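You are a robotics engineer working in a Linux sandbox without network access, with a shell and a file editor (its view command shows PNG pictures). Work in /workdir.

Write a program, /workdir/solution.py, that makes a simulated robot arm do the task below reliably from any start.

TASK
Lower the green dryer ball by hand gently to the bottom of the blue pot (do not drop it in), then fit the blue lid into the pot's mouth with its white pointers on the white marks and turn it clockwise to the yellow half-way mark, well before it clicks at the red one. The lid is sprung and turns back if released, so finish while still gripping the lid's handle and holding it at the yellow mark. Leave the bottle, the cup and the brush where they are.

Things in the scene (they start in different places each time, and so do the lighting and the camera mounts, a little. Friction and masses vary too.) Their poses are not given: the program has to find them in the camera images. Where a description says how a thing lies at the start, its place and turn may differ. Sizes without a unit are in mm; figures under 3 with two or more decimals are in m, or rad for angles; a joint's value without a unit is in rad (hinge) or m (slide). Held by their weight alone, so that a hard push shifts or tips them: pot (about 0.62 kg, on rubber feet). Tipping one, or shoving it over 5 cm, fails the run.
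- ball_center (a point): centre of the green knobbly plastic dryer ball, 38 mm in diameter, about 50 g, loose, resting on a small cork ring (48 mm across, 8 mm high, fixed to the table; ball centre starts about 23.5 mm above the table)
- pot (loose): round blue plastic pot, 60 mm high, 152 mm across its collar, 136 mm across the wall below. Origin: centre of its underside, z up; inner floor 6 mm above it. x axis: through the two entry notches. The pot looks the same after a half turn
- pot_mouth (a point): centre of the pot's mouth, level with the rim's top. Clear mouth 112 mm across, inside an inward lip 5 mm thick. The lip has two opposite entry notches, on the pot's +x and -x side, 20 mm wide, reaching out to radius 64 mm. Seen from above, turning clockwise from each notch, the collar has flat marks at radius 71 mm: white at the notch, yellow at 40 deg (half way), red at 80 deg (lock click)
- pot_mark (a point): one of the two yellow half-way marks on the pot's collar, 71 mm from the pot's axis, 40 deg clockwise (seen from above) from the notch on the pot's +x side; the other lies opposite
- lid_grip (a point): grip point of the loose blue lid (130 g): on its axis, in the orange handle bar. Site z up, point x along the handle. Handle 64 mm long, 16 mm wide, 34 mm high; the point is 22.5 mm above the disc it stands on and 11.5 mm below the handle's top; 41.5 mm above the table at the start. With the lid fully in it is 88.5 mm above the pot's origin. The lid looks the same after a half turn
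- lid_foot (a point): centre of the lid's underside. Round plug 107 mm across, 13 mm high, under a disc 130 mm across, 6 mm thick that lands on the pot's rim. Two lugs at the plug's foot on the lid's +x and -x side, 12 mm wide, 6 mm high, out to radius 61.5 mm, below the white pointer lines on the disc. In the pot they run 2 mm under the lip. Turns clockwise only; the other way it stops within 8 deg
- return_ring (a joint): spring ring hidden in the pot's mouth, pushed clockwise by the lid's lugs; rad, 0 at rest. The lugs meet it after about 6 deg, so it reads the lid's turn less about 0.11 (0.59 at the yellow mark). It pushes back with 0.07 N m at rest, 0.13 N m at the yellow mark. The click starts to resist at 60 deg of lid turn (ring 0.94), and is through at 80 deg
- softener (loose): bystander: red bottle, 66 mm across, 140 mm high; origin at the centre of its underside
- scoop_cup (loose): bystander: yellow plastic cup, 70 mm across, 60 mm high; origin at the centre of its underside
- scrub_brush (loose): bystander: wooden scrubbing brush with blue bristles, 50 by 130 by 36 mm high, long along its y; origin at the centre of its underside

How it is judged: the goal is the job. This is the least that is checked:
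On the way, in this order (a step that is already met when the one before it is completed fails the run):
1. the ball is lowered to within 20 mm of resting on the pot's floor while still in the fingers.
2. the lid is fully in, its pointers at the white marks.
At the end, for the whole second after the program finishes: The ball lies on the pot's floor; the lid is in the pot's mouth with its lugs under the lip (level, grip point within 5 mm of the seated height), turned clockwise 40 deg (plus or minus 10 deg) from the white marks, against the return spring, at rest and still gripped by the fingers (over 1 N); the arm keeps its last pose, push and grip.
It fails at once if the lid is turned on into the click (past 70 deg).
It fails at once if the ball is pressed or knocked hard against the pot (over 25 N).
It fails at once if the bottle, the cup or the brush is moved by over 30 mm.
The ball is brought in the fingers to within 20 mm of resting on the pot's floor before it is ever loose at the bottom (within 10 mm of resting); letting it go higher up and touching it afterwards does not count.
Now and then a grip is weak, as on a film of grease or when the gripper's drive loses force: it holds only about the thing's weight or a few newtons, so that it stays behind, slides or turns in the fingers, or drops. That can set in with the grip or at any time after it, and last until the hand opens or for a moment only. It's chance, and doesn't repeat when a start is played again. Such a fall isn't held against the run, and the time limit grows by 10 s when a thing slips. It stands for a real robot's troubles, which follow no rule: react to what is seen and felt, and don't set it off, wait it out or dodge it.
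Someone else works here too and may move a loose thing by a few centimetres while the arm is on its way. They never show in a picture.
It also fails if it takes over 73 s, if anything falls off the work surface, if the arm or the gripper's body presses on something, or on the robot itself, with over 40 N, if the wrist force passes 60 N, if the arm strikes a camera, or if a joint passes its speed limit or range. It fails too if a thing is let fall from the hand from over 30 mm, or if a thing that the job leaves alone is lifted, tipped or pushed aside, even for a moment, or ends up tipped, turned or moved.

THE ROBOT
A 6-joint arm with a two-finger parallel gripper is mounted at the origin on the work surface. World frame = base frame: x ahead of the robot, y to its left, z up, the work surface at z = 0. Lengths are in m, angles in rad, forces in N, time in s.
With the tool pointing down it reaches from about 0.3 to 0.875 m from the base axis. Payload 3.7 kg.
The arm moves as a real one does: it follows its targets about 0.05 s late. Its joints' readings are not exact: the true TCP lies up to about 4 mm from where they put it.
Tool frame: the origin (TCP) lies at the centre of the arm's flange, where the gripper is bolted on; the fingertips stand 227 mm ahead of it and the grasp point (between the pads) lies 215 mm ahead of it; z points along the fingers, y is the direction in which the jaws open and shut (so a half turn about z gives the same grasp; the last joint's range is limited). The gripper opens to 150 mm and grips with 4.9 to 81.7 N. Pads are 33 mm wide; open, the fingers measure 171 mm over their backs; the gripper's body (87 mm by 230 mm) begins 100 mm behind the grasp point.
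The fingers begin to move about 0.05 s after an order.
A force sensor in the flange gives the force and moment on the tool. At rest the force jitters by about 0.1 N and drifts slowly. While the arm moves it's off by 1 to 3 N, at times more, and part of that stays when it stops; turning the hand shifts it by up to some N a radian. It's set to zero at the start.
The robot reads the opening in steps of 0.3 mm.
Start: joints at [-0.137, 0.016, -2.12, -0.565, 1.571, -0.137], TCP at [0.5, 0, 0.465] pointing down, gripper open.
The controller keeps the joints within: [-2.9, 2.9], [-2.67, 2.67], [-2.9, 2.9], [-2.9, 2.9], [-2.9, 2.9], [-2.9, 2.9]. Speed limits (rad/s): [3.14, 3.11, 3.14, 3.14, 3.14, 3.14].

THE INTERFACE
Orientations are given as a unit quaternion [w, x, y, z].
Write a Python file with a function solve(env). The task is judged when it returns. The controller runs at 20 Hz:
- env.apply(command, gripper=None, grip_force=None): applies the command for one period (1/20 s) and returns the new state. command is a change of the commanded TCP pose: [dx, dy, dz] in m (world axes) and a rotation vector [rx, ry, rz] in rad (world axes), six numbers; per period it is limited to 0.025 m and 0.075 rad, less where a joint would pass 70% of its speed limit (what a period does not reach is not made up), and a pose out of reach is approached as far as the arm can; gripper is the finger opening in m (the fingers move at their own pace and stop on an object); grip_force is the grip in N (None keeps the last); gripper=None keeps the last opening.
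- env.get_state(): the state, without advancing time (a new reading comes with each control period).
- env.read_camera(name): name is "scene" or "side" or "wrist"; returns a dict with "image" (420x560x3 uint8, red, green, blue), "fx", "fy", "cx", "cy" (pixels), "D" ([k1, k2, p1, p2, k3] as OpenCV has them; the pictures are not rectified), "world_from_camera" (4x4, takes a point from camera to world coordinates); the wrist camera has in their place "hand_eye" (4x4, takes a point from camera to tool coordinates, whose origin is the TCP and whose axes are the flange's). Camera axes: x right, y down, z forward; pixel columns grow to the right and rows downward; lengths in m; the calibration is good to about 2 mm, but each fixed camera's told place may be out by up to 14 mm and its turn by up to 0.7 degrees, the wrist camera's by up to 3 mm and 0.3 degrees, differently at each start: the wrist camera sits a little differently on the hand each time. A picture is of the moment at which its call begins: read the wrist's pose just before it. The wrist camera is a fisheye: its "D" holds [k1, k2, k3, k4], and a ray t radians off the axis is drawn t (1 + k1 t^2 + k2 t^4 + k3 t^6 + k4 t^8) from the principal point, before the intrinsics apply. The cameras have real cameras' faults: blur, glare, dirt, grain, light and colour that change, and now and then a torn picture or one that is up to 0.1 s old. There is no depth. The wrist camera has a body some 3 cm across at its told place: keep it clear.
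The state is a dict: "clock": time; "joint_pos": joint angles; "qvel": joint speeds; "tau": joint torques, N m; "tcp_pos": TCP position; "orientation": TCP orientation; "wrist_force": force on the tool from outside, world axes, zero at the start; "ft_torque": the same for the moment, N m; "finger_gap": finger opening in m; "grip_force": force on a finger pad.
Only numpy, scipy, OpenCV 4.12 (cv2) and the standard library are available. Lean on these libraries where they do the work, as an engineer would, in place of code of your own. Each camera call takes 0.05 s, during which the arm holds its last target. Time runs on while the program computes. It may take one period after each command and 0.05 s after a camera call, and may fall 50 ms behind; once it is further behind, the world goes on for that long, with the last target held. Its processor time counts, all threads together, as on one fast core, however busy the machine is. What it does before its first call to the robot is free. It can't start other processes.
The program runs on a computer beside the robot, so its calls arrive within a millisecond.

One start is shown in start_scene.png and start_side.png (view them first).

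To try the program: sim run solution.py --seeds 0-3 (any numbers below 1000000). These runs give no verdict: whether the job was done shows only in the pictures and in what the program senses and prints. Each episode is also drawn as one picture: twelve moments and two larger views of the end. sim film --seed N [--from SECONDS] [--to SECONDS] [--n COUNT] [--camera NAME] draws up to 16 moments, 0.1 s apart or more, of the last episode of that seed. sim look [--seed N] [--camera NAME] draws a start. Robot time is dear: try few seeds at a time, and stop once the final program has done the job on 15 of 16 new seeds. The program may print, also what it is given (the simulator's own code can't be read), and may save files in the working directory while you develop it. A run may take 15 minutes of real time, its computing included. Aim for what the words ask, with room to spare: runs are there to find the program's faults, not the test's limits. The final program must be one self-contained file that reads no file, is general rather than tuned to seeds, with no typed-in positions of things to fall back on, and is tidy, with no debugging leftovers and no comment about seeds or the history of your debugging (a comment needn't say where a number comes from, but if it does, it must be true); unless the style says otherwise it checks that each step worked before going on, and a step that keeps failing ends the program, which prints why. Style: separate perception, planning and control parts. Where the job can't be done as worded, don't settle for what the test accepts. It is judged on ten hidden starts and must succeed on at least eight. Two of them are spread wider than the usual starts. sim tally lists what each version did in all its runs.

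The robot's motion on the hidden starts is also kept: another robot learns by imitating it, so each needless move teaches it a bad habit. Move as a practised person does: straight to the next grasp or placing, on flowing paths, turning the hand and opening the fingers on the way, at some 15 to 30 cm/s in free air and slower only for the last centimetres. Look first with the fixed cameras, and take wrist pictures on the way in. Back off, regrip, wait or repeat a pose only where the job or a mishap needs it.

View /workdir/start_scene.png

View /workdir/start_side.png

```bash
cd /workdir; ls -la; sim --help; sim run --help; sim look --help; sim film --help; nproc; python3 -c "import cv2,scipy,numpy;print(cv2.__version__,scipy.__version__,numpy.__version__)"; python3 -c "import matplotlib"
```

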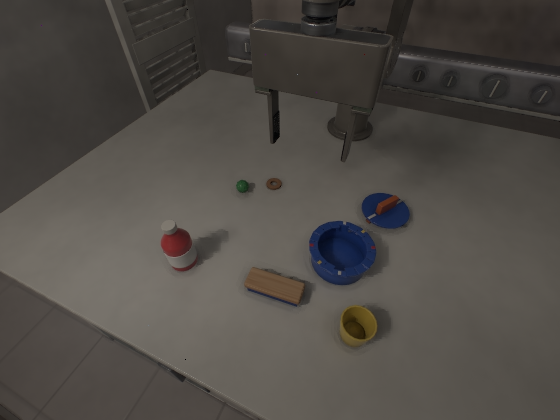

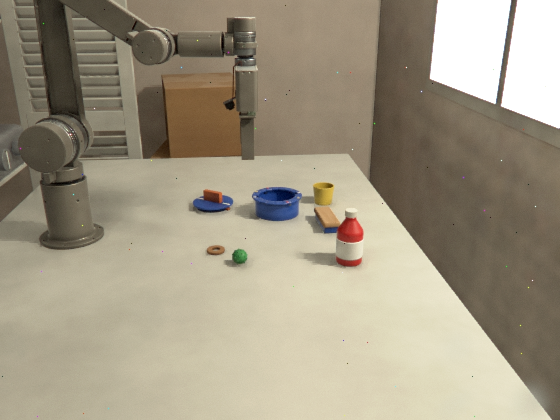

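```text
total 476
drwxr-xr-x  3 agent agent   4096 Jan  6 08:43 .
drwxr-xr-x 23 root  root    4096 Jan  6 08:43 ..
drwxr-xr-x  2 agent agent   4096 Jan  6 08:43 pics
-rw-r--r--  1 agent agent 172685 Jan  1  1970 start_scene.png
-rw-r--r--  1 agent agent 296114 Jan  1  1970 start_side.png
usage: sim [-h] {run,look,film,tally} ...

positional arguments:
  {run,look,film,tally}

options:
  -h, --help            show this help message and exit
usage: sim run [-h] [--seeds SEEDS] [--film] program

positional arguments:
  program

options:
  -h, --help     show this help message and exit
  --seeds SEEDS
  --film
usage: sim look [-h] [--seed SEED] [--camera CAMERA]

options:
  -h, --help       show this help message and exit
  --seed SEED
  --camera CAMERA
usage: sim film [-h] [--seed SEED] [--from START] [--to STOP] [--n N]
                [--camera CAMERA]

options:
  -h, --help       show this help message and exit
  --seed SEED
  --from START
  --to STOP
  --n N
  --camera CAMERA
4
4.12.0 1.16.1 2.3.5
Traceback (most recent call last):
  File "<string>", line 1, in <module>
    import matplotlib
ModuleNotFoundError: No module named 'matplotlib'
```

```bash
cd /workdir; for s in 0 1 2; do sim look --seed $s; done; sim look --seed 0 --camera wrist; ls -la pics; sim tally
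```

```text
picture: /workdir/pics/look_1.png
picture: /workdir/pics/look_2.png
picture: /workdir/pics/look_3.png
picture: /workdir/pics/look_4.png
total 1040
drwxr-xr-x 2 agent agent   4096 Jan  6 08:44 .
drwxr-xr-x 3 agent agent   4096 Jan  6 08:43 ..
-rw-r--r-- 1 agent agent 392107 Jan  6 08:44 look_1.png
-rw-r--r-- 1 agent agent 200655 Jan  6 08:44 look_2.png
-rw-r--r-- 1 agent agent 184792 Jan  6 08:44 look_3.png
-rw-r--r-- 1 agent agent 271945 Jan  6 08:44 look_4.png
no runs yet
```

View /workdir/pics/look_1.png

View /workdir/pics/look_2.png

View /workdir/pics/look_3.png

View /workdir/pics/look_4.png

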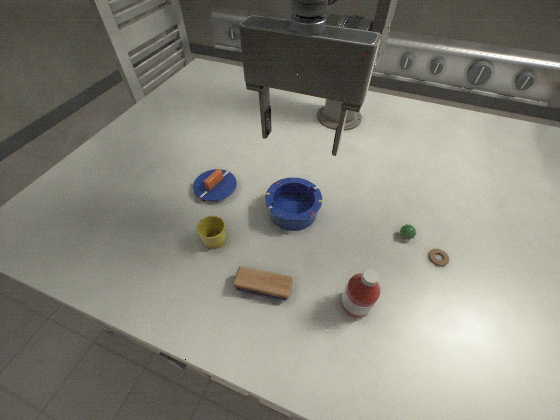

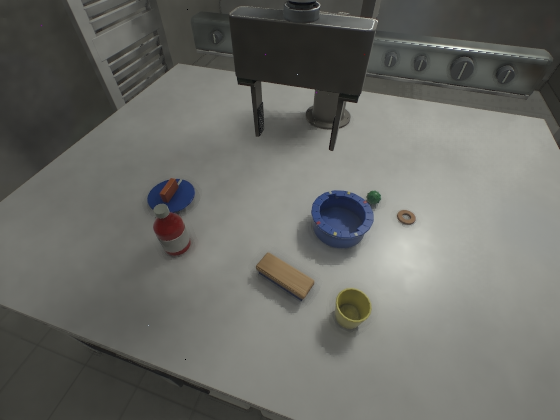

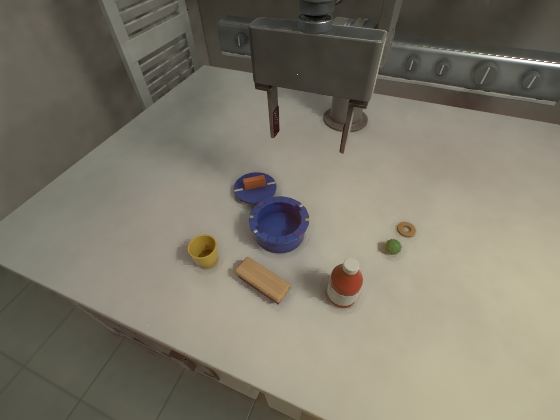

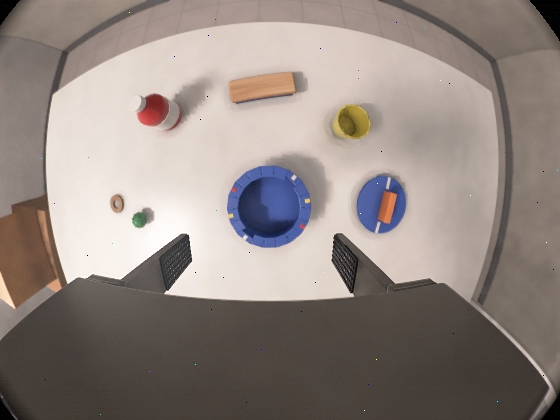

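```bash
mkdir -p /workdir/dev/data; cd /workdir; cat > dev/cap.py <<'E'
import numpy as np, pickle, time, os
def solve(env):
    np.set_printoptions(precision=4, suppress=True)
    out=[]
    s=env.get_state(); print(s)
    for n in ['scene','side','wrist','wrist','wrist','scene','side']:
        s=env.get_state(); c=env.read_camera(n); out.append((n,s,c))
        if len(out)<4: print(n,{k:v for k,v in c.items() if k!='image'})
    k=len(os.listdir('/workdir/dev/data'))
    pickle.dump(out,open(f'/workdir/dev/data/cap{k}.pkl','wb'))
    print(env.get_state()['clock'])
E
sim run dev/cap.py --seeds 0-1; ls dev/data pics
```

```text
seed 0: ran (1.65 s)
  peaks (forces smoothed over 0.04 s; joint_speed as a share of its limit): {'wrist_N': 0.02, 'joint_speed': 0.0}
  printed:
    {'clock': 0.0, 'joint_pos': array([-0.1368,  0.0164, -2.1205, -0.5643,  1.5708, -0.1368]), 'qvel': array([ 0.0012, -0.0009, -0.0027, -0.0018, -0.0023,  0.0001]), 'tau': array([  0.0082, -17.2473,  16.7185,  -4.7607,  -0.0021,   0.0039]), 'tcp_pos': array([0.4998, 0.    , 0.4647]), 'orientation': array([-0.0001,  1.    ,  0.    , -0.0009]), 'wrist_force': array([0., 0., 0.]), 'ft_torque': array([-0.    , -0.0006,  0.0004]), 'grip_force': 0.0, 'finger_gap': 0.15006}
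    scene {'fx': 286.9611111111111, 'fy': 286.9611111111111, 'cx': 279.5, 'cy': 209.5, 'D': array([-0.0058,  0.0002,  0.    ,  0.    ,  0.    ]), 'world_from_camera': array([[-0.3625,  0.7173, -0.5951,  0.996 ],
           [ 0.9319,  0.2879, -0.2207,  0.1379],
           [ 0.013 , -0.6346, -0.7728,  0.6437],
           [ 0.    ,  0.    ,  0.    ,  1.    ]])}
    side {'fx': 532.525, 'fy': 532.525, 'cx': 272.58750000000003, 'cy': 212.5625, 'D': array([0.0161, 0.    , 0.    , 0.    , 0.    ]), 'world_from_camera': array([[ 0.9973, -0.0226,  0.0701,  0.4605],
           [-0.0736, -0.3507,  0.9336, -1.4329],
           [ 0.0035, -0.9362, -0.3514,  0.591 ],
           [ 0.    ,  0.    ,  0.    ,  1.    ]])}
    wrist {'fx': 215.39, 'fy': 215.411, 'cx': 273.746, 'cy': 220.94150000000002, 'D': array([-0.0232,  0.0018, -0.0002, -0.0006]), 'hand_eye': array([[ 0.0021, -0.9705, -0.2409,  0.0786],
           [ 1.    ,  0.0022, -0.0002,  0.0169],
           [ 0.0007, -0.2409,  0.9705,  0.0196],
           [ 0.    ,  0.    ,  0.    ,  1.    ]])}
    0.35
seed 1: ran (1.65 s)
  peaks (forces smoothed over 0.04 s; joint_speed as a share of its limit): {'wrist_N': 0.02, 'joint_speed': 0.0}
  printed:
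    {'clock': 0.0, 'joint_pos': array([-0.1368,  0.0164, -2.1205, -0.5643,  1.5708, -0.1368]), 'qvel': array([-0.0007,  0.0005, -0.0022, -0.0007,  0.0031,  0.0025]), 'tau': array([  0.0103, -17.2599,  16.7232,  -4.7593,   0.0085,   0.009 ]), 'tcp_pos': array([0.4998, 0.    , 0.4647]), 'orientation': array([-0.0001,  1.    , -0.    , -0.0009]), 'wrist_force': array([0., 0., 0.]), 'ft_torque': array([0.0075, 0.005 , 0.0028]), 'grip_force': 0.0, 'finger_gap': 0.15006}
    scene {'fx': 286.9611111111111, 'fy': 286.9611111111111, 'cx': 279.5, 'cy': 209.5, 'D': array([-0.0058,  0.0002,  0.    ,  0.    ,  0.    ]), 'world_from_camera': array([[-0.3051,  0.7243, -0.6183,  1.0023],
           [ 0.9523,  0.2385, -0.1906,  0.1188],
           [ 0.0094, -0.6469, -0.7625,  0.5977],
           [ 0.    ,  0.    ,  0.    ,  1.    ]])}
    side {'fx': 532.525, 'fy': 532.525, 'cx': 272.58750000000003, 'cy': 212.5625, 'D': array([0.0161, 0.    , 0.    , 0.    , 0.    ]), 'world_from_camera': array([[ 0.9956, -0.0594,  0.073 ,  0.4603],
           [-0.0896, -0.3628,  0.9276, -1.4194],
           [-0.0286, -0.93  , -0.3665,  0.6064],
           [ 0.    ,  0.    ,  0.    ,  1.    ]])}
    wrist {'fx': 215.39, 'fy': 215.411, 'cx': 273.746, 'cy': 220.94150000000002, 'D': array([-0.0232,  0.0018, -0.0002, -0.0006]), 'hand_eye': array([[ 0.0021, -0.9705, -0.2409,  0.0786],
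           [ 1.    ,  0.0022, -0.0002,  0.0169],
           [ 0.0007, -0.2409,  0.9705,  0.0196],
           [ 0.    ,  0.    ,  0.    ,  1.    ]])}
    0.35
2 run
dev/data:
cap0.pkl
cap1.pkl

pics:
look_1.png
look_2.png
look_3.png
look_4.png
```

```bash
cd /workdir; cat > dev/v1.py <<'E'
import pickle,cv2,numpy as np
rows=[]
for k in (0,1):
    d=pickle.load(open(f'dev/data/cap{k}.pkl','rb'))
    im=d[2][2]['image'][60:300,80:440]
    rows.append(cv2.resize(im,None,fx=3,fy=3,interpolation=cv2.INTER_CUBIC))
cv2.imwrite('dev/a.png',np.vstack(rows)[...,::-1])
E
python3 dev/v1.py
```

View /workdir/dev/a.png

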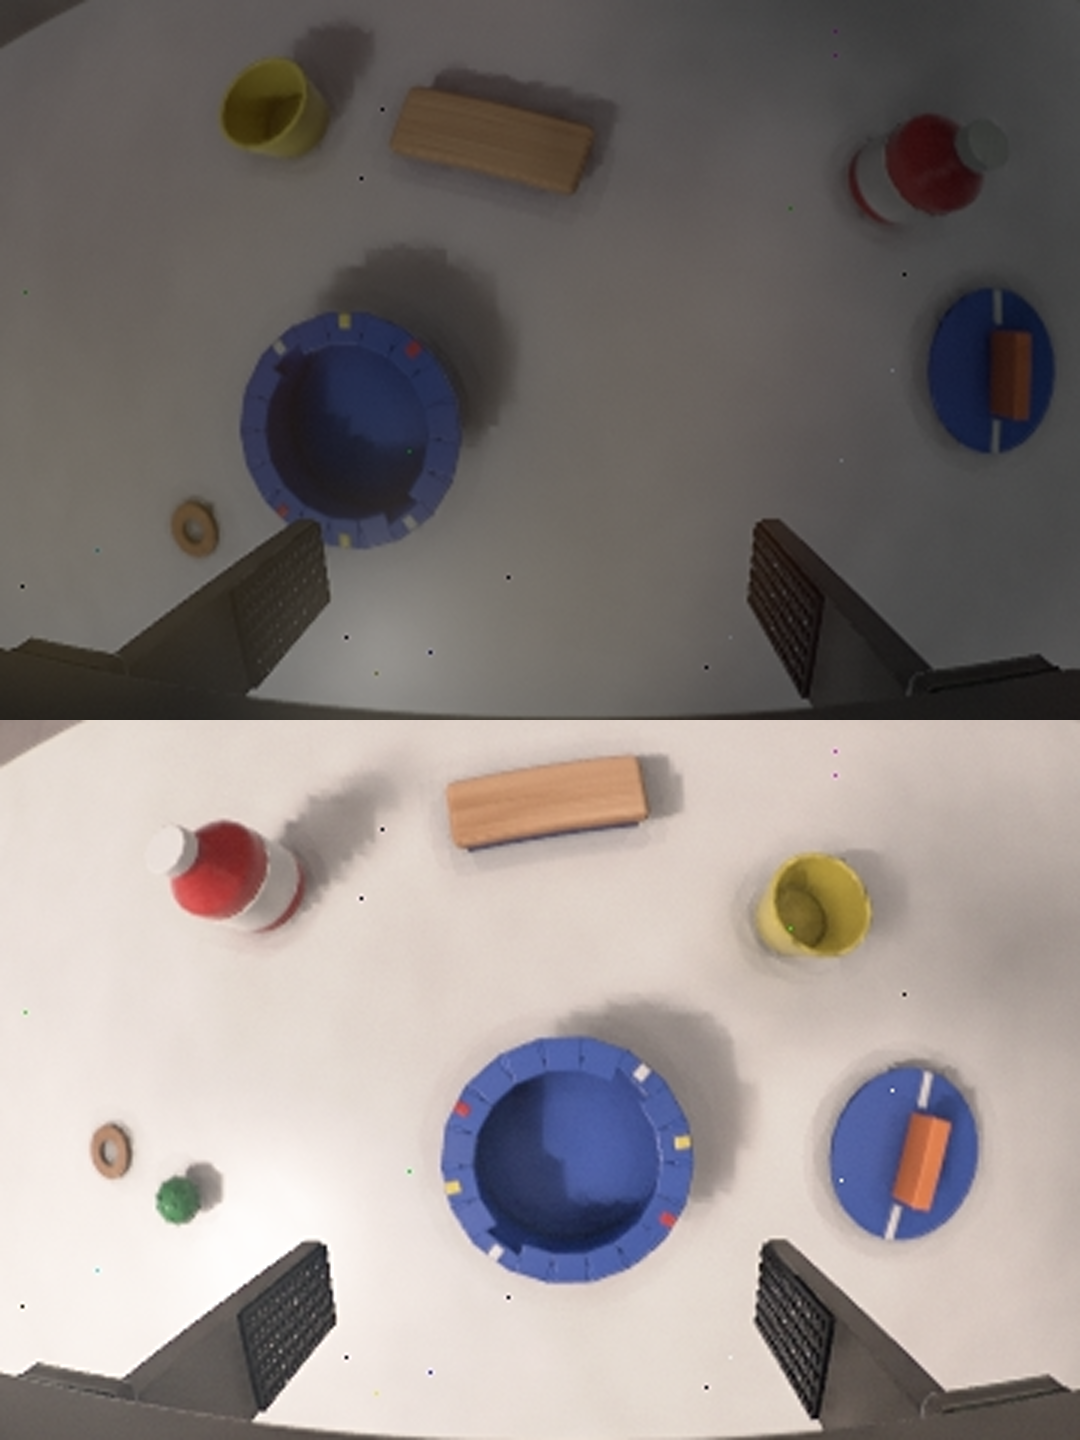

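```bash
cd /workdir; for s in 2 3 4 5 6 7 8 9 10 11 12 13; do sim look --seed $s --camera wrist; done >/dev/null; python3 - <<'E'
import cv2,numpy as np
ims=[cv2.imread(f'pics/look_{i}.png')[20:320,30:530] for i in range(5,17)]
cv2.imwrite('dev/a.png',np.vstack([np.hstack(ims[i:i+3]) for i in range(0,12,3)]))
E
```

View /workdir/dev/a.png

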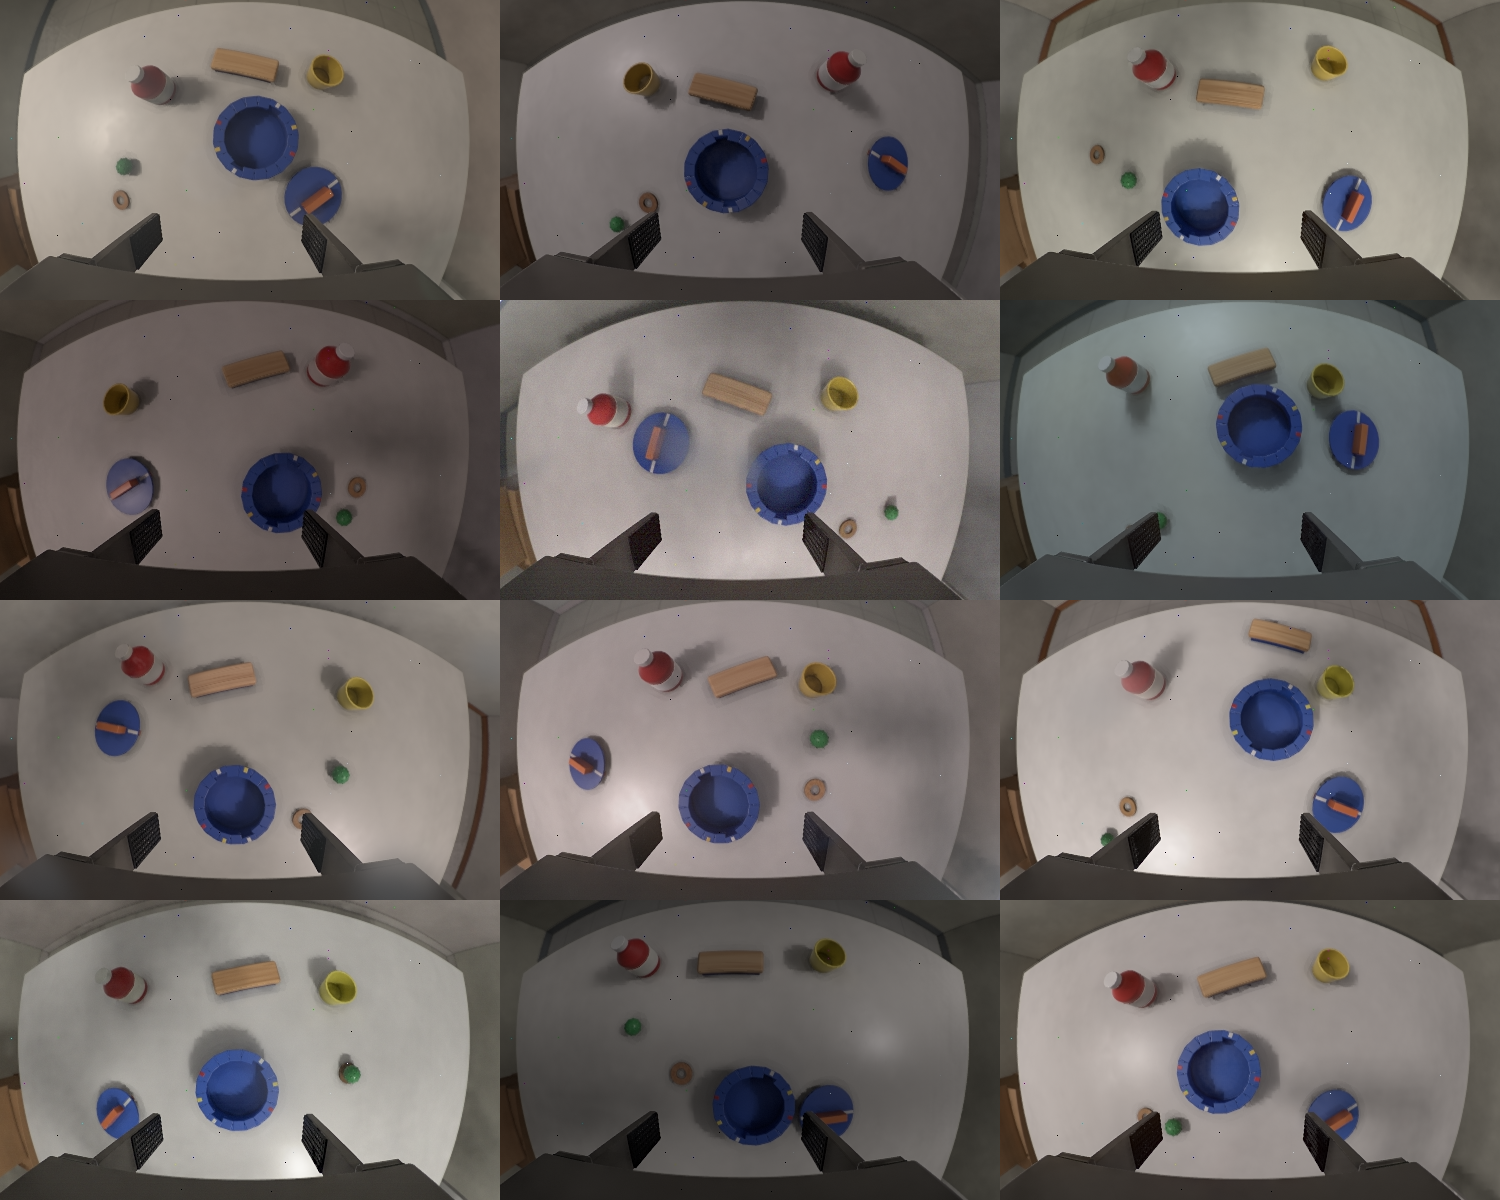

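```bash
cd /workdir; cat > dev/p0_head.py <<'E'
"""Lower the dryer ball into the pot, fit the lid and hold it at the yellow mark.

Parts: perception (pictures to poses), planning (grasps and paths), control (following
paths, touch and grip) and the job, which strings them together and checks each step.

A pose is [x, y, z, yaw, tilt about x, tilt about y] in the world frame. The hand's pose is
that of its grasp point, with z up along the fingers and the jaws moving along y.
"""
from collections import deque
from dataclasses import dataclass

import cv2
import numpy as np
from scipy.optimize import least_squares

cv2.setNumThreads(1)

PERIOD = 0.05
X, Y, Z, YAW = range(4)

# The hand, measured from the grasp point.
TOOL_FROM_HAND = np.array([[1, 0, 0, 0], [0, -1, 0, 0], [0, 0, -1, 0.215], [0, 0, 0, 1.0]])
TIP_DEPTH, PAD_WIDTH, FINGER_THICKNESS = 0.012, 0.033, 0.0105
BODY_HEIGHT, BODY_HALF_X, BODY_HALF_Y = 0.100, 0.0435, 0.115

# The ball. Its centre is 19 mm up on the table and 23.5 mm up on the cork ring.
BALL_RADIUS, BALL_HEIGHT = 0.019, 0.021

# The pot. Its pose is that of the centre of its mouth.
POT_HEIGHT, POT_FLOOR, COLLAR_RADIUS, MOUTH_RADIUS, MARK_RADIUS = 0.060, 0.006, 0.076, 0.056, 0.071
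YELLOW_TURN, RED_TURN = np.radians(40), np.radians(80)

# The lid. Its pose is that of its grip point.
LID_HEIGHT, LID_SEATED = 0.0415, 0.0885 - POT_HEIGHT
DISC_RADIUS, DISC_TOP, DISC_THICKNESS, PLUG_HEIGHT = 0.065, -0.0225, 0.006, 0.013
HANDLE_HALF_X, HANDLE_HALF_Y, HANDLE_TOP = 0.032, 0.008, 0.0115


# ======================================================================== geometry

def pose_at(x, y, z, yaw=0.0):
    return np.array([x, y, z, yaw, 0.0, 0.0])


def raised(pose, height):
    return pose + pose_at(0, 0, height)


def rotation(vector):
    return cv2.Rodrigues(np.array(vector, float))[0]


def frame(pose):
    """The 4x4 transform of a pose."""
    matrix = np.eye(4)
    matrix[:3, :3] = rotation([pose[4], pose[5], 0]) @ rotation([0, 0, pose[YAW]])
    matrix[:3, 3] = pose[:3]
    return matrix


def pose_of(matrix, near_yaw=0.0):
    """The pose of a 4x4 transform, with the yaw unwrapped to lie near `near_yaw`."""
    up = matrix[:3, 2]
    lean = np.hypot(up[0], up[1])
    tilt = np.array([-up[1], up[0], 0]) * np.arctan2(lean, up[2]) / max(lean, 1e-12)
    level = rotation(-tilt) @ matrix[:3, :3]
    yaw = nearest_angle(np.arctan2(level[1, 0], level[0, 0]), near_yaw, 2 * np.pi)
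    return np.array([*matrix[:3, 3], yaw, tilt[0], tilt[1]])


def relative(pose, base):
    """`pose` as seen from `base`."""
    return pose_of(np.linalg.inv(frame(base)) @ frame(pose))


def compose(base, pose):
    return pose_of(frame(base) @ frame(pose), base[YAW] + pose[YAW])


def transform(matrix, points):
    return points @ matrix[:3, :3].T + matrix[:3, 3]


def nearest_angle(angle, near, period=np.pi):
    return near + (angle - near + period / 2) % period - period / 2


def flat_distance(a, b):
    return float(np.hypot(a[X] - b[X], a[Y] - b[Y]))


def tilt_of(pose):
    return float(np.hypot(pose[4], pose[5]))


def smoothstep(u):
    u = np.clip(u, 0, 1)
    return u * u * (3 - 2 * u)


def box(xs, ys, zs):
    return np.array([[x, y, z] for x in xs for y in ys for z in zs])


def circle(radius, z, angles=np.linspace(0, 2 * np.pi, 32, endpoint=False)):
    return np.stack(np.broadcast_arrays(radius * np.cos(angles), radius * np.sin(angles), z), -1)


def hand_solids(hand, gap):
    """Corner points of the two fingers and the gripper's body."""
    pad = (-PAD_WIDTH / 2, PAD_WIDTH / 2)
    parts = [box(pad, (side * gap / 2, side * (gap / 2 + FINGER_THICKNESS)), (-TIP_DEPTH, BODY_HEIGHT))
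             for side in (-1, 1)]
    parts.append(box((-BODY_HALF_X, BODY_HALF_X), (-BODY_HALF_Y, BODY_HALF_Y), (BODY_HEIGHT, 0.17)))
    return [transform(frame(hand), part) for part in parts]


def pot_solid(pot):
    return transform(frame(pot), np.vstack([circle(COLLAR_RADIUS, 0), circle(0.068, -POT_HEIGHT)]))


def disc_solid(lid):
    rims = [circle(DISC_RADIUS, DISC_TOP), circle(DISC_RADIUS, DISC_TOP - DISC_THICKNESS)]
    return transform(frame(lid), np.vstack(rims))


def handle_solid(lid):
    return transform(frame(lid), box((-HANDLE_HALF_X, HANDLE_HALF_X), (-HANDLE_HALF_Y, HANDLE_HALF_Y),
                                     (DISC_TOP, HANDLE_TOP)))


E
cat > dev/p1_perc.py <<'E'
# ======================================================================== perception

class View:
    """A white-balanced picture with its camera's model and the hand's pose at the time."""

    def __init__(self, shot, hand, gap):
        self.hand, self.gap = hand, gap
        self.fisheye = "hand_eye" in shot
        if self.fisheye:
            self.camera = frame(hand) @ np.linalg.inv(TOOL_FROM_HAND) @ np.asarray(shot["hand_eye"])
        else:
            self.camera = np.asarray(shot["world_from_camera"])
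        self.eye = self.camera[:3, 3]
        self.matrix = np.array([[shot["fx"], 0, shot["cx"]], [0, shot["fy"], shot["cy"]], [0, 0, 1.0]])
        self.distortion = np.asarray(shot["D"], float)
        self.image = np.asarray(shot["image"])
        sample = self.image[40:-100:8, 80:-80:8].reshape(-1, 3) + 1.0
        brightness = sample.mean(1)
        bright = brightness >= np.median(brightness)
        self.gains = 150 / np.median(brightness[bright]) / np.median(sample[bright] / brightness[bright, None], 0)

    def onto_plane(self, points, z):
        """Where the rays through `points` meet the level plane at height z."""
        rays = points - self.eye
        return self.eye + rays * ((z - self.eye[Z]) / np.minimum(rays[..., 2:], -1e-3))

    def onto_face(self, points, pose, z):
        """Where the rays through `points` meet the plane at height z of `pose`, in that frame."""
        inverse = np.linalg.inv(frame(pose))
        eye = transform(inverse, self.eye)
        rays = transform(inverse, points) - eye
        return eye + rays * ((z - eye[Z]) / rays[:, 2:])


class Patch:
    """Part of a picture redrawn as a map of a level plane: columns along x, rows along y."""

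    def __init__(self, view, centre, half_size, pitch, hidden_by=()):
        self.view, self.pitch, self.z = view, pitch, centre[Z]
        self.corner = np.asarray(centre[:2]) - half_size
        size = tuple(int(n) for n in np.broadcast_to(np.round(2 * np.asarray(half_size) / pitch) + 1, 2))
        ray_from_cell = view.camera[:3, :3].T @ np.column_stack(
            [[pitch, 0, 0], [0, pitch, 0], np.append(self.corner, self.z) - view.eye])
        make_map = cv2.fisheye.initUndistortRectifyMap if view.fisheye else cv2.initUndistortRectifyMap
        u, v = make_map(view.matrix, view.distortion, np.linalg.inv(ray_from_cell), np.eye(3), size, cv2.CV_32FC1)
        self.rgb = cv2.remap(view.image, u, v, cv2.INTER_LINEAR) * view.gains.astype(np.float32)
        rows, columns = view.image.shape[:2]
        self.seen = (u > 0) & (u < columns - 1) & (v > 0) & (v < rows - 1)
        self.seen &= ~self.cover([*hand_solids(view.hand, view.gap), *hidden_by])
        self.r, self.g, self.b = cv2.split(self.rgb)
        self.total = self.r + self.g + self.b + 30

    def cover(self, solids, margin=0.003):
        """Mask of the cells in line with any of the convex solids."""
        mask = np.zeros(self.rgb.shape[:2], np.uint8)
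        for solid in solids:
            hull = cv2.convexHull(np.round(np.clip(self.cells(solid), -2e4, 2e4)).astype(np.int32))
            cv2.fillConvexPoly(mask, hull, 1)
            cv2.polylines(mask, [hull], True, 1, max(1, round(2 * margin / self.pitch)))
        return mask > 0

    def cells(self, points):
        return (self.view.onto_plane(points, self.z)[..., :2] - self.corner) / self.pitch

    def points(self, cells):
        xy = np.asarray(cells) * self.pitch + self.corner
        return np.concatenate([xy, np.full_like(xy[..., :1], self.z)], -1)

    def sample(self, layer, points):
        """A layer's values along the rays through a 2-D array of world points."""
        return cv2.remap(layer.astype(np.float32), self.cells(points).astype(np.float32), None, cv2.INTER_LINEAR)

    def ring_mean(self, layer, inner, outer):
        """Mean of a layer over an annulus about every cell."""
        reach = int(outer / self.pitch)
        radii = np.hypot(*np.mgrid[-reach:reach + 1, -reach:reach + 1]) * self.pitch
        kernel = ((radii >= inner) & (radii <= outer)).astype(np.float32)
        return cv2.filter2D(layer.astype(np.float32), -1, kernel / kernel.sum(), borderType=cv2.BORDER_CONSTANT)

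    def peak(self, score):
        _, value, _, cell = cv2.minMaxLoc(score)
        return self.points(np.array(cell, float)), value

    def blue(self):
        return self.seen & (self.b - np.maximum(self.r, self.g) > 0.04 * self.total)

    def green(self):
        return self.seen & (self.g - np.maximum(self.r, self.b) > 0.03 * self.total)

    def warm(self, low, high, strength=0.07):
        """Cells whose hue lies between two fractions of the way from red (0) to yellow (1)."""
        span, rise = self.r - self.b, self.g - self.b
        return self.seen & (span > strength * self.total) & (rise > low * span) & (rise < high * span)


RED, ORANGE, YELLOW = (-0.6, 0.17), (0.15, 0.62), (0.65, 1.15)


class Survey:
    """Rough places of things anywhere within reach, by a vote among several cameras."""

    def __init__(self, views):
        self.low, self.middle, self.high = (
            [Patch(view, (0.5, 0, z), np.array([0.4, 0.62]), 0.005) for view in views] for z in (0.02, 0.045, 0.10))
        self.grid = self.middle[0]
        self.orange = self._vote(self.middle, lambda patch: patch.warm(*ORANGE))

    @staticmethod
    def _vote(patches, colour):
        return sum(colour(patch).astype(np.float32) for patch in patches) / np.maximum(
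            sum(patch.seen.astype(np.float32) for patch in patches), 2)

    def _best(self, score, least, z):
        point, value = self.grid.peak(score)
        return pose_at(point[X], point[Y], z) if value > least else None

    def _away_from(self, pose, radius):
        rows, columns = np.indices(self.orange.shape)
        x, y = (pose[:2] - self.grid.corner) / self.grid.pitch
        return np.hypot(columns - x, rows - y) * self.grid.pitch > radius

    def ball(self):
        green = self._vote(self.low, Patch.green)
        return self._best(self.grid.ring_mean(green, 0, 0.02) - self.grid.ring_mean(green, 0.035, 0.05),
                          0.12, BALL_HEIGHT)

    def lid(self):
        handle = np.minimum(self.grid.ring_mean(self.orange, 0, 0.025), 0.3)
        disc = self.grid.ring_mean(self._vote(self.low, Patch.blue), 0.03, 0.06)
        return self._best(handle * disc ** 2, 0.01, LID_HEIGHT)

    def pot(self, lid):
        blue = self._vote(self.middle, Patch.blue) * self._away_from(lid, DISC_RADIUS)
        return self._best(self.grid.ring_mean(blue, 0, COLLAR_RADIUS), 0.3, POT_HEIGHT)

    def bystanders(self, lid):
        """The bottle, the cup and the brush as upright cylinders (x, y, radius, height)."""
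        clear = self._away_from(lid, DISC_RADIUS)
        red = self._vote(self.high, lambda patch: patch.warm(*RED))
        yellow = self._vote(self.middle, lambda patch: patch.warm(*YELLOW))
        wood = self.orange * clear
        bottle, cup, brush = (self._best(self.grid.ring_mean(layer, 0, 0.035), 0.1, 0) for layer in (red, yellow, wood))
        cylinders = []
        if bottle is not None:
            cylinders += [(*bottle[:2], 0.033, 0.12), (*bottle[:2], 0.02, 0.14)]
        if cup is not None:
            cylinders.append((*cup[:2], 0.035, 0.06))
        if brush is not None:
            rows, columns = np.nonzero((wood > 0.4) & ~self._away_from(brush, 0.11))
            spots = self.grid.points(np.column_stack([columns, rows]))[:, :2]
            if len(spots) > 2:
                centre, axes = cv2.PCACompute(spots, None)
                cylinders += [(*(centre[0] + along * axes[0]), 0.033, 0.036) for along in (-0.044, 0, 0.044)]
        return cylinders


def find_ball(view, guess):
    """The ball's pose near `guess`, at the height of `guess`; None if it is not in plain view."""
    patch = Patch(view, guess, 0.1, 0.0015)
    mask = cv2.morphologyEx(patch.green().astype(np.uint8), cv2.MORPH_OPEN, np.ones((3, 3), np.uint8))
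    contours, _ = cv2.findContours(mask, cv2.RETR_EXTERNAL, cv2.CHAIN_APPROX_NONE)
    if not contours:
        return None
    blob = cv2.moments(cv2.convexHull(max(contours, key=cv2.contourArea)))
    if blob["m00"] == 0:
        return None
    centre = patch.points(np.array([blob["m10"], blob["m01"]]) / blob["m00"])
    stretch = np.linalg.norm(view.eye - centre) / (view.eye[Z] - centre[Z])
    share = blob["m00"] * patch.pitch ** 2 / (np.pi * BALL_RADIUS ** 2 * stretch)
    return pose_at(*centre) if 0.6 < share < 1.6 else None


def rim_points(patch, pose, radius, z, usable, window=0.007):
    """Points on the edge of a blue circle of `pose`, where it stands out against the table."""
    angles = np.linspace(0, 2 * np.pi, 120, endpoint=False)
    radii = radius + np.arange(-window, window + 1e-6, 0.0005)
    to_world = frame(pose)
    spokes = transform(to_world, circle(radii[None, :], z, angles[:, None]))
    blueness = patch.sample(cv2.GaussianBlur(patch.b - (patch.r + patch.g) / 2, (0, 0), 0.7), spokes)
    inside, outside = blueness[:, :8].max(1), blueness[:, -4:].mean(1)
    eye = transform(np.linalg.inv(to_world), patch.view.eye)
    side_shown = (eye[X] * np.cos(angles) + eye[Y] * np.sin(angles) - radius) / (eye[Z] - z)
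    good = ((patch.sample(usable, spokes)[:, 4:-4].min(1) > 0.99) & (side_shown < 0.1)
            & (inside > 15) & (np.abs(outside) < 0.45 * inside))
    fall = -np.diff(blueness[good], axis=1)
    weights = np.maximum(fall - 0.4 * fall.max(1, keepdims=True), 0) + 1e-9
    found = weights @ (radii[1:] + radii[:-1]) / 2 / weights.sum(1)
    return transform(to_world, circle(found, z, angles[good]))


def radial_error(view, points, pose, radius, z):
    on_face = view.onto_face(points, pose, z)
    return np.hypot(on_face[:, X], on_face[:, Y]) - radius


def fit_pose(start, residuals, spread):
    """Robust fit near `start` to errors in m; `spread` is the prior per coordinate, 0 to fix it."""
    spread = np.asarray(spread)
    basis = np.diag(spread)[spread > 0]
    result = least_squares(lambda steps: np.append(residuals(start + steps @ basis) / 0.0006, steps),
                           np.zeros(len(basis)), loss="soft_l1", max_nfev=8, ftol=1e-3)
    return start + result.x @ basis


def pot_yaw(patch, pot):
    """The pot's yaw from the white, yellow and red marks; None unless two of them show."""
    degrees = np.arange(360)
    ring = transform(frame(pose_at(*pot[:3])), circle(MARK_RADIUS + np.linspace(-0.002, 0.002, 5)[:, None], 0,
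                                                      np.radians(degrees)))
    seen = patch.sample(patch.seen, ring).min(0) > 0.99
    if seen.sum() < 50:
        return None
    rgb = patch.sample(patch.rgb, ring).mean(0)
    collar = np.median(rgb[degrees[:, None] - np.arange(-12, 13) - 360 * (degrees[:, None] > 180)], axis=1)
    r, g, b = ((rgb - collar) * seen[:, None] / (collar.sum(1, keepdims=True) + 30)).T
    marks = {0: np.minimum(g, 2 * b + 0.05), YELLOW_TURN: np.minimum(r, g) - np.maximum(b, 0), RED_TURN: r - np.maximum(g, 0) * 1.5}
    score = sum(np.roll(np.clip(layer, 0, 0.15), round(np.degrees(turn))) for turn, layer in marks.items())
    score = score + np.roll(score, 180)
    coarse = int(np.argmax(sum(np.roll(score, shift) for shift in range(-2, 3))))
    offsets, span = [], np.arange(-7, 8)
    for turn in marks:
        for half in (0, 180):
            cells = (coarse - round(np.degrees(turn)) + half + span) % 360
            bump = (r - b / 2)[cells]
            if seen[cells[2:-2]].all() and bump.max() > 0.06:
                weights = np.maximum(bump - 0.35 * bump.max(), 0)
                offsets.append(weights @ span / weights.sum())
    offsets = np.array(offsets)
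    if len(offsets) > 2:
        offsets = offsets[np.abs(offsets - np.median(offsets)) < 2]
    if len(offsets) < 2 or np.ptp(offsets) > 3:
        return None
    return nearest_angle(np.radians(coarse + offsets.mean()), pot[YAW])


def find_pot(view, guess, hidden_by=()):
    """The pot's pose within some centimetres of `guess`, from its collar's edge and marks."""
    wide = Patch(view, (guess[X], guess[Y], POT_HEIGHT), 0.16, 0.0025, hidden_by)
    blue = wide.blue()
    bare = wide.seen & ~blue
    inner, outer = (COLLAR_RADIUS - 0.008, COLLAR_RADIUS), (COLLAR_RADIUS + 0.001, COLLAR_RADIUS + 0.009)
    centre, _ = wide.peak(wide.ring_mean(blue, *inner) - wide.ring_mean(blue, *outer)
                          - 2 * wide.ring_mean(bare, 0.058, COLLAR_RADIUS - 0.003))
    patch = Patch(view, centre, 0.1, 0.001, hidden_by)
    pot = pose_at(*centre, guess[YAW])
    for window in (0.009, 0.006):
        edge = rim_points(patch, pot, COLLAR_RADIUS, 0, patch.seen, window)
        if len(edge) < 25:
            return None
        pot = fit_pose(pot, lambda pose: radial_error(view, edge, pose, COLLAR_RADIUS, 0), [0.02, 0.02, 0.005, 0, 0, 0])
    misfit = np.abs(radial_error(view, edge, pot, COLLAR_RADIUS, 0))
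    if np.quantile(misfit, 0.75) > 0.0012 or abs(pot[Z] - POT_HEIGHT) > 0.03:
        return None
    yaw = pot_yaw(patch, pot)
    return None if yaw is None else pose_at(*pot[:3], yaw)


def handle_outline(patch):
    """Outline points of the largest orange spot with blue round it, and that spot's centre."""
    orange = patch.warm(-0.2, 0.75, 0.04).astype(np.uint8)
    orange = cv2.morphologyEx(orange, cv2.MORPH_OPEN, np.ones((3, 3), np.uint8))
    blue, best = patch.blue(), None
    for contour in cv2.findContours(orange, cv2.RETR_EXTERNAL, cv2.CHAIN_APPROX_NONE)[0]:
        area = cv2.contourArea(contour)
        if not 2e-4 < area * patch.pitch ** 2 < 5e-3:
            continue
        band = cv2.drawContours(np.zeros_like(orange), [contour], 0, 1, round(0.014 / patch.pitch))
        around = (band > orange) & patch.seen
        if blue[around].sum() > 0.4 * around.sum() and (best is None or area > cv2.contourArea(best)):
            best = contour
    return None if best is None else best[:, 0]


def handle_error(view, points, lid):
    """Signed distances of rays from the outline of the handle of `lid`."""
    z = lid[Z] + HANDLE_TOP
    corners = view.onto_plane(handle_solid(lid), z)[:, :2]
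    hull = corners[cv2.convexHull(corners.astype(np.float32), returnPoints=False)[:, 0]]
    sides = np.roll(hull, -1, 0) - hull
    normals = np.column_stack([sides[:, 1], -sides[:, 0]]) / np.linalg.norm(sides, axis=1, keepdims=True)
    return (view.onto_plane(points, z)[:, :2] @ normals.T - (hull * normals).sum(1)).max(1)


def pointer_points(patch, lid):
    """Points on the middle of the white pointer lines."""
    along = np.concatenate([np.arange(0.040, 0.061, 0.002), -np.arange(0.040, 0.061, 0.002)])
    across = np.arange(-0.009, 0.0091, 0.0005)
    to_world = frame(lid)
    rows = transform(to_world, np.stack(np.broadcast_arrays(along[:, None], across, DISC_TOP), -1))
    shade = patch.sample(patch.g, rows)
    shade -= np.maximum(shade[:, :2].mean(1), shade[:, -2:].mean(1))[:, None]
    usable = patch.seen & ~patch.cover([handle_solid(lid)], 0.002)
    good = (patch.sample(usable, rows).min(1) > 0.99) & (shade.max(1) > 15)
    weights = np.maximum(shade[good] - 0.4 * shade[good].max(1, keepdims=True), 0)
    return transform(to_world, np.stack(np.broadcast_arrays(along[good], weights @ across / weights.sum(1), DISC_TOP), -1))


def find_lid(view, guess, pot, held=False, level=True):
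    """The lid's pose near `guess`, from its handle, its pointers and the edge of its disc.

    A held lid starts from `guess` itself. A loose one is first located by its handle.
    """
    patch = Patch(view, raised(guess, DISC_TOP), 0.1 if held else 0.14, 0.001)
    outline = handle_outline(patch)
    if outline is None:
        return None
    lid = guess.copy()
    if not held:
        (column, row), (width, length), degrees = cv2.minAreaRect(outline)
        lid[:2] = view.onto_plane(patch.points(np.array([column, row])), guess[Z] - 0.005)[:2]
        lid[YAW] = nearest_angle(np.radians(degrees + 90 * (length > width)), guess[YAW])
    beside_blue = cv2.dilate(patch.blue().astype(np.uint8), np.ones((7, 7), np.uint8)) > 0
    open_view = cv2.erode(patch.seen.astype(np.uint8), np.ones((5, 5), np.uint8)) > 0
    handle = patch.points(outline[(beside_blue & open_view)[outline[:, 1], outline[:, 0]]][::3].astype(float))
    if len(handle) < 10:
        return None
    lean = 0.0 if level else 0.1
    if not held:
        lid = fit_pose(lid, lambda pose: handle_error(view, handle, pose), [0.01, 0.01, 0 if level else 0.02, 0.3, 0, 0])
    off_pot = patch.seen & ~patch.cover([pot_solid(pot)])
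    for window in (0.010, 0.006):
        edge = rim_points(patch, lid, DISC_RADIUS, DISC_TOP, off_pot, window)
        pointers = pointer_points(patch, lid)

        def errors(pose):
            return np.concatenate([radial_error(view, edge, pose, DISC_RADIUS, DISC_TOP),
                                   view.onto_face(pointers, pose, DISC_TOP)[:, Y],
                                   0.5 * handle_error(view, handle, pose)])
        lid = fit_pose(lid, errors, [0.01, 0.01, 0.005, 0.1, lean, lean])
    return lid if np.quantile(np.abs(errors(lid)), 0.75) < 0.0012 else None


E
cat > dev/t1.py <<'E'
import pickle,time,sys
exec(open('dev/p0_head.py').read()+open('dev/p1_perc.py').read())
from scipy.spatial.transform import Rotation
np.set_printoptions(precision=4,suppress=True,linewidth=200)
def hand_of(s):
    T=np.eye(4);T[:3,:3]=Rotation.from_quat(s['orientation'],scalar_first=True).as_matrix();T[:3,3]=s['tcp_pos']
    return pose_of(T@TOOL_FROM_HAND)
def go(vs,w):
    t=time.process_time();S=Survey(vs);b=S.ball();l=S.lid();p=S.pot(l);by=S.bystanders(l);t1=time.process_time()
    print(' survey',b,l,p,np.array(by).round(3).tolist(),round(t1-t,3))
    for f,a in((find_ball,(b,)),(find_pot,(p,)),(find_lid,(l,p))):
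        if a[0] is None: continue
        t=time.process_time();r=f(w,*a);print('  ',f.__name__,r,round(time.process_time()-t,3))
for k in (0,1):
    d=pickle.load(open(f'dev/data/cap{k}.pkl','rb'))
    vs=[View(c,hand_of(s),s['finger_gap']) for n,s,c in d]
    go(vs[:3],vs[2]);go(vs[5:],vs[3])
n,s,c=d[2]
for i in range(5,17):
    c=dict(c,image=cv2.imread(f'pics/look_{i}.png')[...,::-1].copy());print('seed',i-3)
    v=View(c,hand_of(s),0.15);go([v,v],v)
E
python3 dev/t1.py
```

```text
 survey [0.405 0.205 0.021 0.    0.    0.   ] [ 0.565  -0.345   0.0415  0.      0.      0.    ] [0.515 0.135 0.06  0.    0.    0.   ] [[0.695, -0.23, 0.033, 0.12], [0.695, -0.23, 0.02, 0.14], [0.745, 0.195, 0.035, 0.06], [0.705, -0.009, 0.033, 0.036], [0.714, 0.034, 0.033, 0.036], [0.723, 0.077, 0.033, 0.036]] 0.037
   find_ball None 0.002
   find_pot [0.5155 0.1337 0.0648 0.6304 0.     0.    ] 0.015
   find_lid [ 0.5621 -0.3406  0.0367  0.0625  0.      0.    ] 0.019
 survey [0.405 0.205 0.021 0.    0.    0.   ] [ 0.565  -0.34    0.0415  0.      0.      0.    ] [0.52 0.13 0.06 0.   0.   0.  ] [[0.715, -0.22, 0.033, 0.12], [0.715, -0.22, 0.02, 0.14], [0.745, 0.195, 0.035, 0.06], [0.697, -0.038, 0.033, 0.036], [0.71, 0.005, 0.033, 0.036], [0.723, 0.047, 0.033, 0.036]] 0.018
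   find_ball None 0.001
   find_pot [0.5156 0.1337 0.0647 0.6303 0.     0.    ] 0.011
   find_lid [ 0.5622 -0.3405  0.0368  0.0628  0.      0.    ] 0.017
 survey [0.47  0.305 0.021 0.    0.    0.   ] [ 0.505  -0.26    0.0415  0.      0.      0.    ] [ 0.505 -0.005  0.06   0.     0.     0.   ] [[0.7, 0.205, 0.033, 0.12], [0.7, 0.205, 0.02, 0.14], [0.67, -0.165, 0.035, 0.06], [0.749, -0.037, 0.033, 0.036], [0.743, 0.007, 0.033, 0.036], [0.736, 0.05, 0.033, 0.036]] 0.023
   find_ball [0.4743 0.304  0.021  0.     0.     0.    ] 0.001
   find_pot [ 0.5079 -0.007   0.065  -0.6753  0.      0.    ] 0.011
   find_lid [ 0.5084 -0.26    0.0372 -0.177   0.      0.    ] 0.016
 survey [0.465 0.3   0.021 0.    0.    0.   ] [ 0.5    -0.265   0.0415  0.      0.      0.    ] [ 0.5   -0.005  0.06   0.     0.     0.   ] [[0.705, 0.21, 0.033, 0.12], [0.705, 0.21, 0.02, 0.14], [0.67, -0.16, 0.035, 0.06], [0.739, -0.063, 0.033, 0.036], [0.737, -0.019, 0.033, 0.036], [0.735, 0.025, 0.033, 0.036]] 0.017
   find_ball [0.4741 0.3037 0.021  0.     0.     0.    ] 0.001
   find_pot [ 0.5079 -0.007   0.065  -0.6752  0.      0.    ] 0.011
   find_lid [ 0.5084 -0.26    0.0372 -0.1772  0.      0.    ] 0.014
seed 2
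 survey [0.55  0.255 0.021 0.    0.    0.   ] [ 0.485  -0.17    0.0415  0.      0.      0.    ] [ 0.595 -0.04   0.06   0.     0.     0.   ] [[0.705, 0.15, 0.033, 0.12], [0.705, 0.15, 0.02, 0.14], [0.745, -0.18, 0.035, 0.06], [0.737, -0.061, 0.033, 0.036], [0.747, -0.018, 0.033, 0.036], [0.757, 0.025, 0.033, 0.036]] 0.019
   find_ball None 0.001
   find_pot [ 0.5984 -0.0374  0.0641 -0.5737  0.      0.    ] 0.011
   find_lid [ 0.4797 -0.1656  0.04   -0.9206  0.      0.    ] 0.016
seed 3
 survey [0.425 0.285 0.021 0.    0.    0.   ] [ 0.565  -0.36    0.0415  0.      0.      0.    ] [0.53 0.02 0.06 0.   0.   0.  ] [[0.735, -0.19, 0.033, 0.12], [0.735, -0.19, 0.02, 0.14], [0.735, 0.195, 0.035, 0.06], [0.676, -0.018, 0.033, 0.036], [0.69, 0.024, 0.033, 0.036], [0.704, 0.066, 0.033, 0.036]] 0.019
   find_ball None 0.001
   find_pot [0.5373 0.0167 0.0655 0.1156 0.     0.    ] 0.01
   find_lid [ 0.564  -0.3642  0.0375  1.2     0.      0.    ] 0.014
seed 4
 survey [0.52  0.24  0.021 0.    0.    0.   ] [ 0.47   -0.255   0.0415  0.      0.      0.    ] [0.47 0.07 0.06 0.   0.   0.  ] [[0.735, 0.15, 0.033, 0.12], [0.735, 0.15, 0.02, 0.14], [0.775, -0.195, 0.035, 0.06], [0.679, -0.033, 0.033, 0.036], [0.686, 0.01, 0.033, 0.036], [0.693, 0.054, 0.033, 0.036]] 0.019
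   find_ball [0.5196 0.2398 0.021  0.     0.     0.    ] 0.001
   find_pot [ 0.4673  0.0688  0.0617 -0.5835  0.      0.    ] 0.012
   find_lid [ 0.4646 -0.2528  0.0373 -0.4145  0.      0.    ] 0.016
seed 5
 survey [ 0.435 -0.24   0.021  0.     0.     0.   ] [0.505  0.245  0.0415 0.     0.     0.    ] [ 0.5  -0.09  0.06  0.    0.    0.  ] [[0.745, -0.17, 0.033, 0.12], [0.745, -0.17, 0.02, 0.14], [0.7, 0.25, 0.035, 0.06], [0.753, -0.081, 0.033, 0.036], [0.738, -0.04, 0.033, 0.036], [0.724, 0.002, 0.033, 0.036]] 0.02
   find_ball [ 0.4393 -0.2412  0.021   0.      0.      0.    ] 0.001
   find_pot [ 0.4961 -0.0875  0.0635 -0.302   0.      0.    ] 0.011
   find_lid [ 0.5029  0.2479  0.0368 -1.1144  0.      0.    ] 0.016
seed 6
 survey [ 0.44  -0.39   0.021  0.     0.     0.   ] [0.59   0.165  0.0415 0.     0.     0.    ] [ 0.515 -0.1    0.06   0.     0.     0.   ] [[0.67, 0.25, 0.033, 0.12], [0.67, 0.25, 0.02, 0.14], [0.705, -0.215, 0.035, 0.06], [0.669, -0.044, 0.033, 0.036], [0.685, -0.003, 0.033, 0.036], [0.701, 0.038, 0.033, 0.036]] 0.019
   find_ball [ 0.4437 -0.3848  0.021   0.      0.      0.    ] 0.001
   find_pot [ 0.5134 -0.0959  0.0662 -0.175   0.      0.    ] 0.011
   find_lid [ 0.5957  0.1591  0.0423 -0.3378  0.      0.    ] 0.016
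seed 7
 survey [0.435 0.15  0.021 0.    0.    0.   ] [ 0.61   -0.265   0.0415  0.      0.      0.    ] [ 0.625 -0.045  0.06   0.     0.     0.   ] [[0.77, 0.195, 0.033, 0.12], [0.77, 0.195, 0.02, 0.14], [0.725, -0.18, 0.035, 0.06], [0.736, 0.204, 0.033, 0.036], [0.758, 0.242, 0.033, 0.036], [0.781, 0.28, 0.033, 0.036]] 0.019
   find_ball None 0.001
   find_pot [ 0.6212 -0.0434  0.066  -0.3814  0.      0.    ] 0.011
   find_lid [ 0.6099 -0.2584  0.041  -0.1236  0.      0.    ] 0.014
seed 8
 survey [ 0.53  -0.225  0.021  0.     0.     0.   ] [0.64   0.265  0.0415 0.     0.     0.    ] [0.475 0.    0.06  0.    0.    0.   ] [[0.75, 0.175, 0.033, 0.12], [0.75, 0.175, 0.02, 0.14], [0.71, -0.255, 0.035, 0.06], [0.724, -0.016, 0.033, 0.036], [0.716, 0.027, 0.033, 0.036], [0.708, 0.07, 0.033, 0.036]] 0.02
   find_ball [ 0.5311 -0.2223  0.021   0.      0.      0.    ] 0.001
   find_pot [0.473  0.0013 0.0641 0.401  0.     0.    ] 0.012
   find_lid [0.6417 0.2758 0.0375 1.2736 0.     0.    ] 0.015
seed 9
 survey [ 0.605 -0.17   0.021  0.     0.     0.   ] [0.56   0.37   0.0415 0.     0.     0.    ] [0.48  0.035 0.06  0.    0.    0.   ] [[0.73, 0.135, 0.033, 0.12], [0.73, 0.135, 0.02, 0.14], [0.725, -0.165, 0.035, 0.06], [0.738, -0.054, 0.033, 0.036], [0.721, -0.013, 0.033, 0.036], [0.704, 0.028, 0.033, 0.036]] 0.019
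   find_ball [ 0.6035 -0.1689  0.021   0.      0.      0.    ] 0.001
   find_pot [0.4744 0.0314 0.0644 0.3917 0.     0.    ] 0.011
   find_lid None 0.003
seed 10
 survey None [ 0.47   -0.225   0.0415  0.      0.      0.    ] [ 0.64 -0.07  0.06  0.    0.    0.  ] [[0.72, 0.17, 0.033, 0.12], [0.72, 0.17, 0.02, 0.14], [0.73, -0.205, 0.035, 0.06], [0.814, -0.132, 0.033, 0.036], [0.824, -0.089, 0.033, 0.036], [0.835, -0.046, 0.033, 0.036]] 0.02
   find_pot [ 0.6338 -0.0662  0.0629 -0.4893  0.      0.    ] 0.011
   find_lid [ 0.4615 -0.2279  0.0405  1.2478  0.      0.    ] 0.014
seed 11
 survey [ 0.535 -0.25   0.021  0.     0.     0.   ] [0.45   0.29   0.0415 0.     0.     0.    ] [ 0.505 -0.005  0.06   0.     0.     0.   ] [[0.715, 0.215, 0.033, 0.12], [0.715, 0.215, 0.02, 0.14], [0.715, -0.21, 0.035, 0.06], [0.729, -0.062, 0.033, 0.036], [0.719, -0.019, 0.033, 0.036], [0.709, 0.024, 0.033, 0.036]] 0.019
   find_ball [ 0.5335 -0.2511  0.021   0.      0.      0.    ] 0.001
   find_pot [ 0.5008 -0.0034  0.0633 -0.6616  0.      0.    ] 0.011
   find_lid [ 0.4346  0.3001  0.0281 -0.9126  0.      0.    ] 0.016
seed 12
 survey [0.635 0.225 0.021 0.    0.    0.   ] [ 0.45   -0.205   0.0415  0.      0.      0.    ] [ 0.475 -0.035  0.06   0.     0.     0.   ] [[0.77, 0.19, 0.033, 0.12], [0.77, 0.19, 0.02, 0.14], [0.795, -0.195, 0.035, 0.06], [0.753, -0.034, 0.033, 0.036], [0.753, 0.01, 0.033, 0.036], [0.752, 0.054, 0.033, 0.036]] 0.019
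   find_ball [0.6369 0.2238 0.021  0.     0.     0.    ] 0.001
   find_pot [ 0.4717 -0.035   0.0672 -0.4485  0.      0.    ] 0.011
   find_lid None 0.003
seed 13
 survey [0.425 0.13  0.021 0.    0.    0.   ] [ 0.44   -0.22    0.0415  0.      0.      0.    ] [0.53  0.035 0.06  0.    0.    0.   ] [[0.705, 0.19, 0.033, 0.12], [0.705, 0.19, 0.02, 0.14], [0.765, -0.2, 0.035, 0.06], [0.735, -0.034, 0.033, 0.036], [0.72, 0.007, 0.033, 0.036], [0.706, 0.049, 0.033, 0.036]] 0.019
   find_ball None 0.001
   find_pot [ 0.5359  0.0303  0.0655 -0.3341  0.      0.    ] 0.01
   find_lid [ 0.4352 -0.21    0.053  -1.1607  0.      0.    ] 0.015
```

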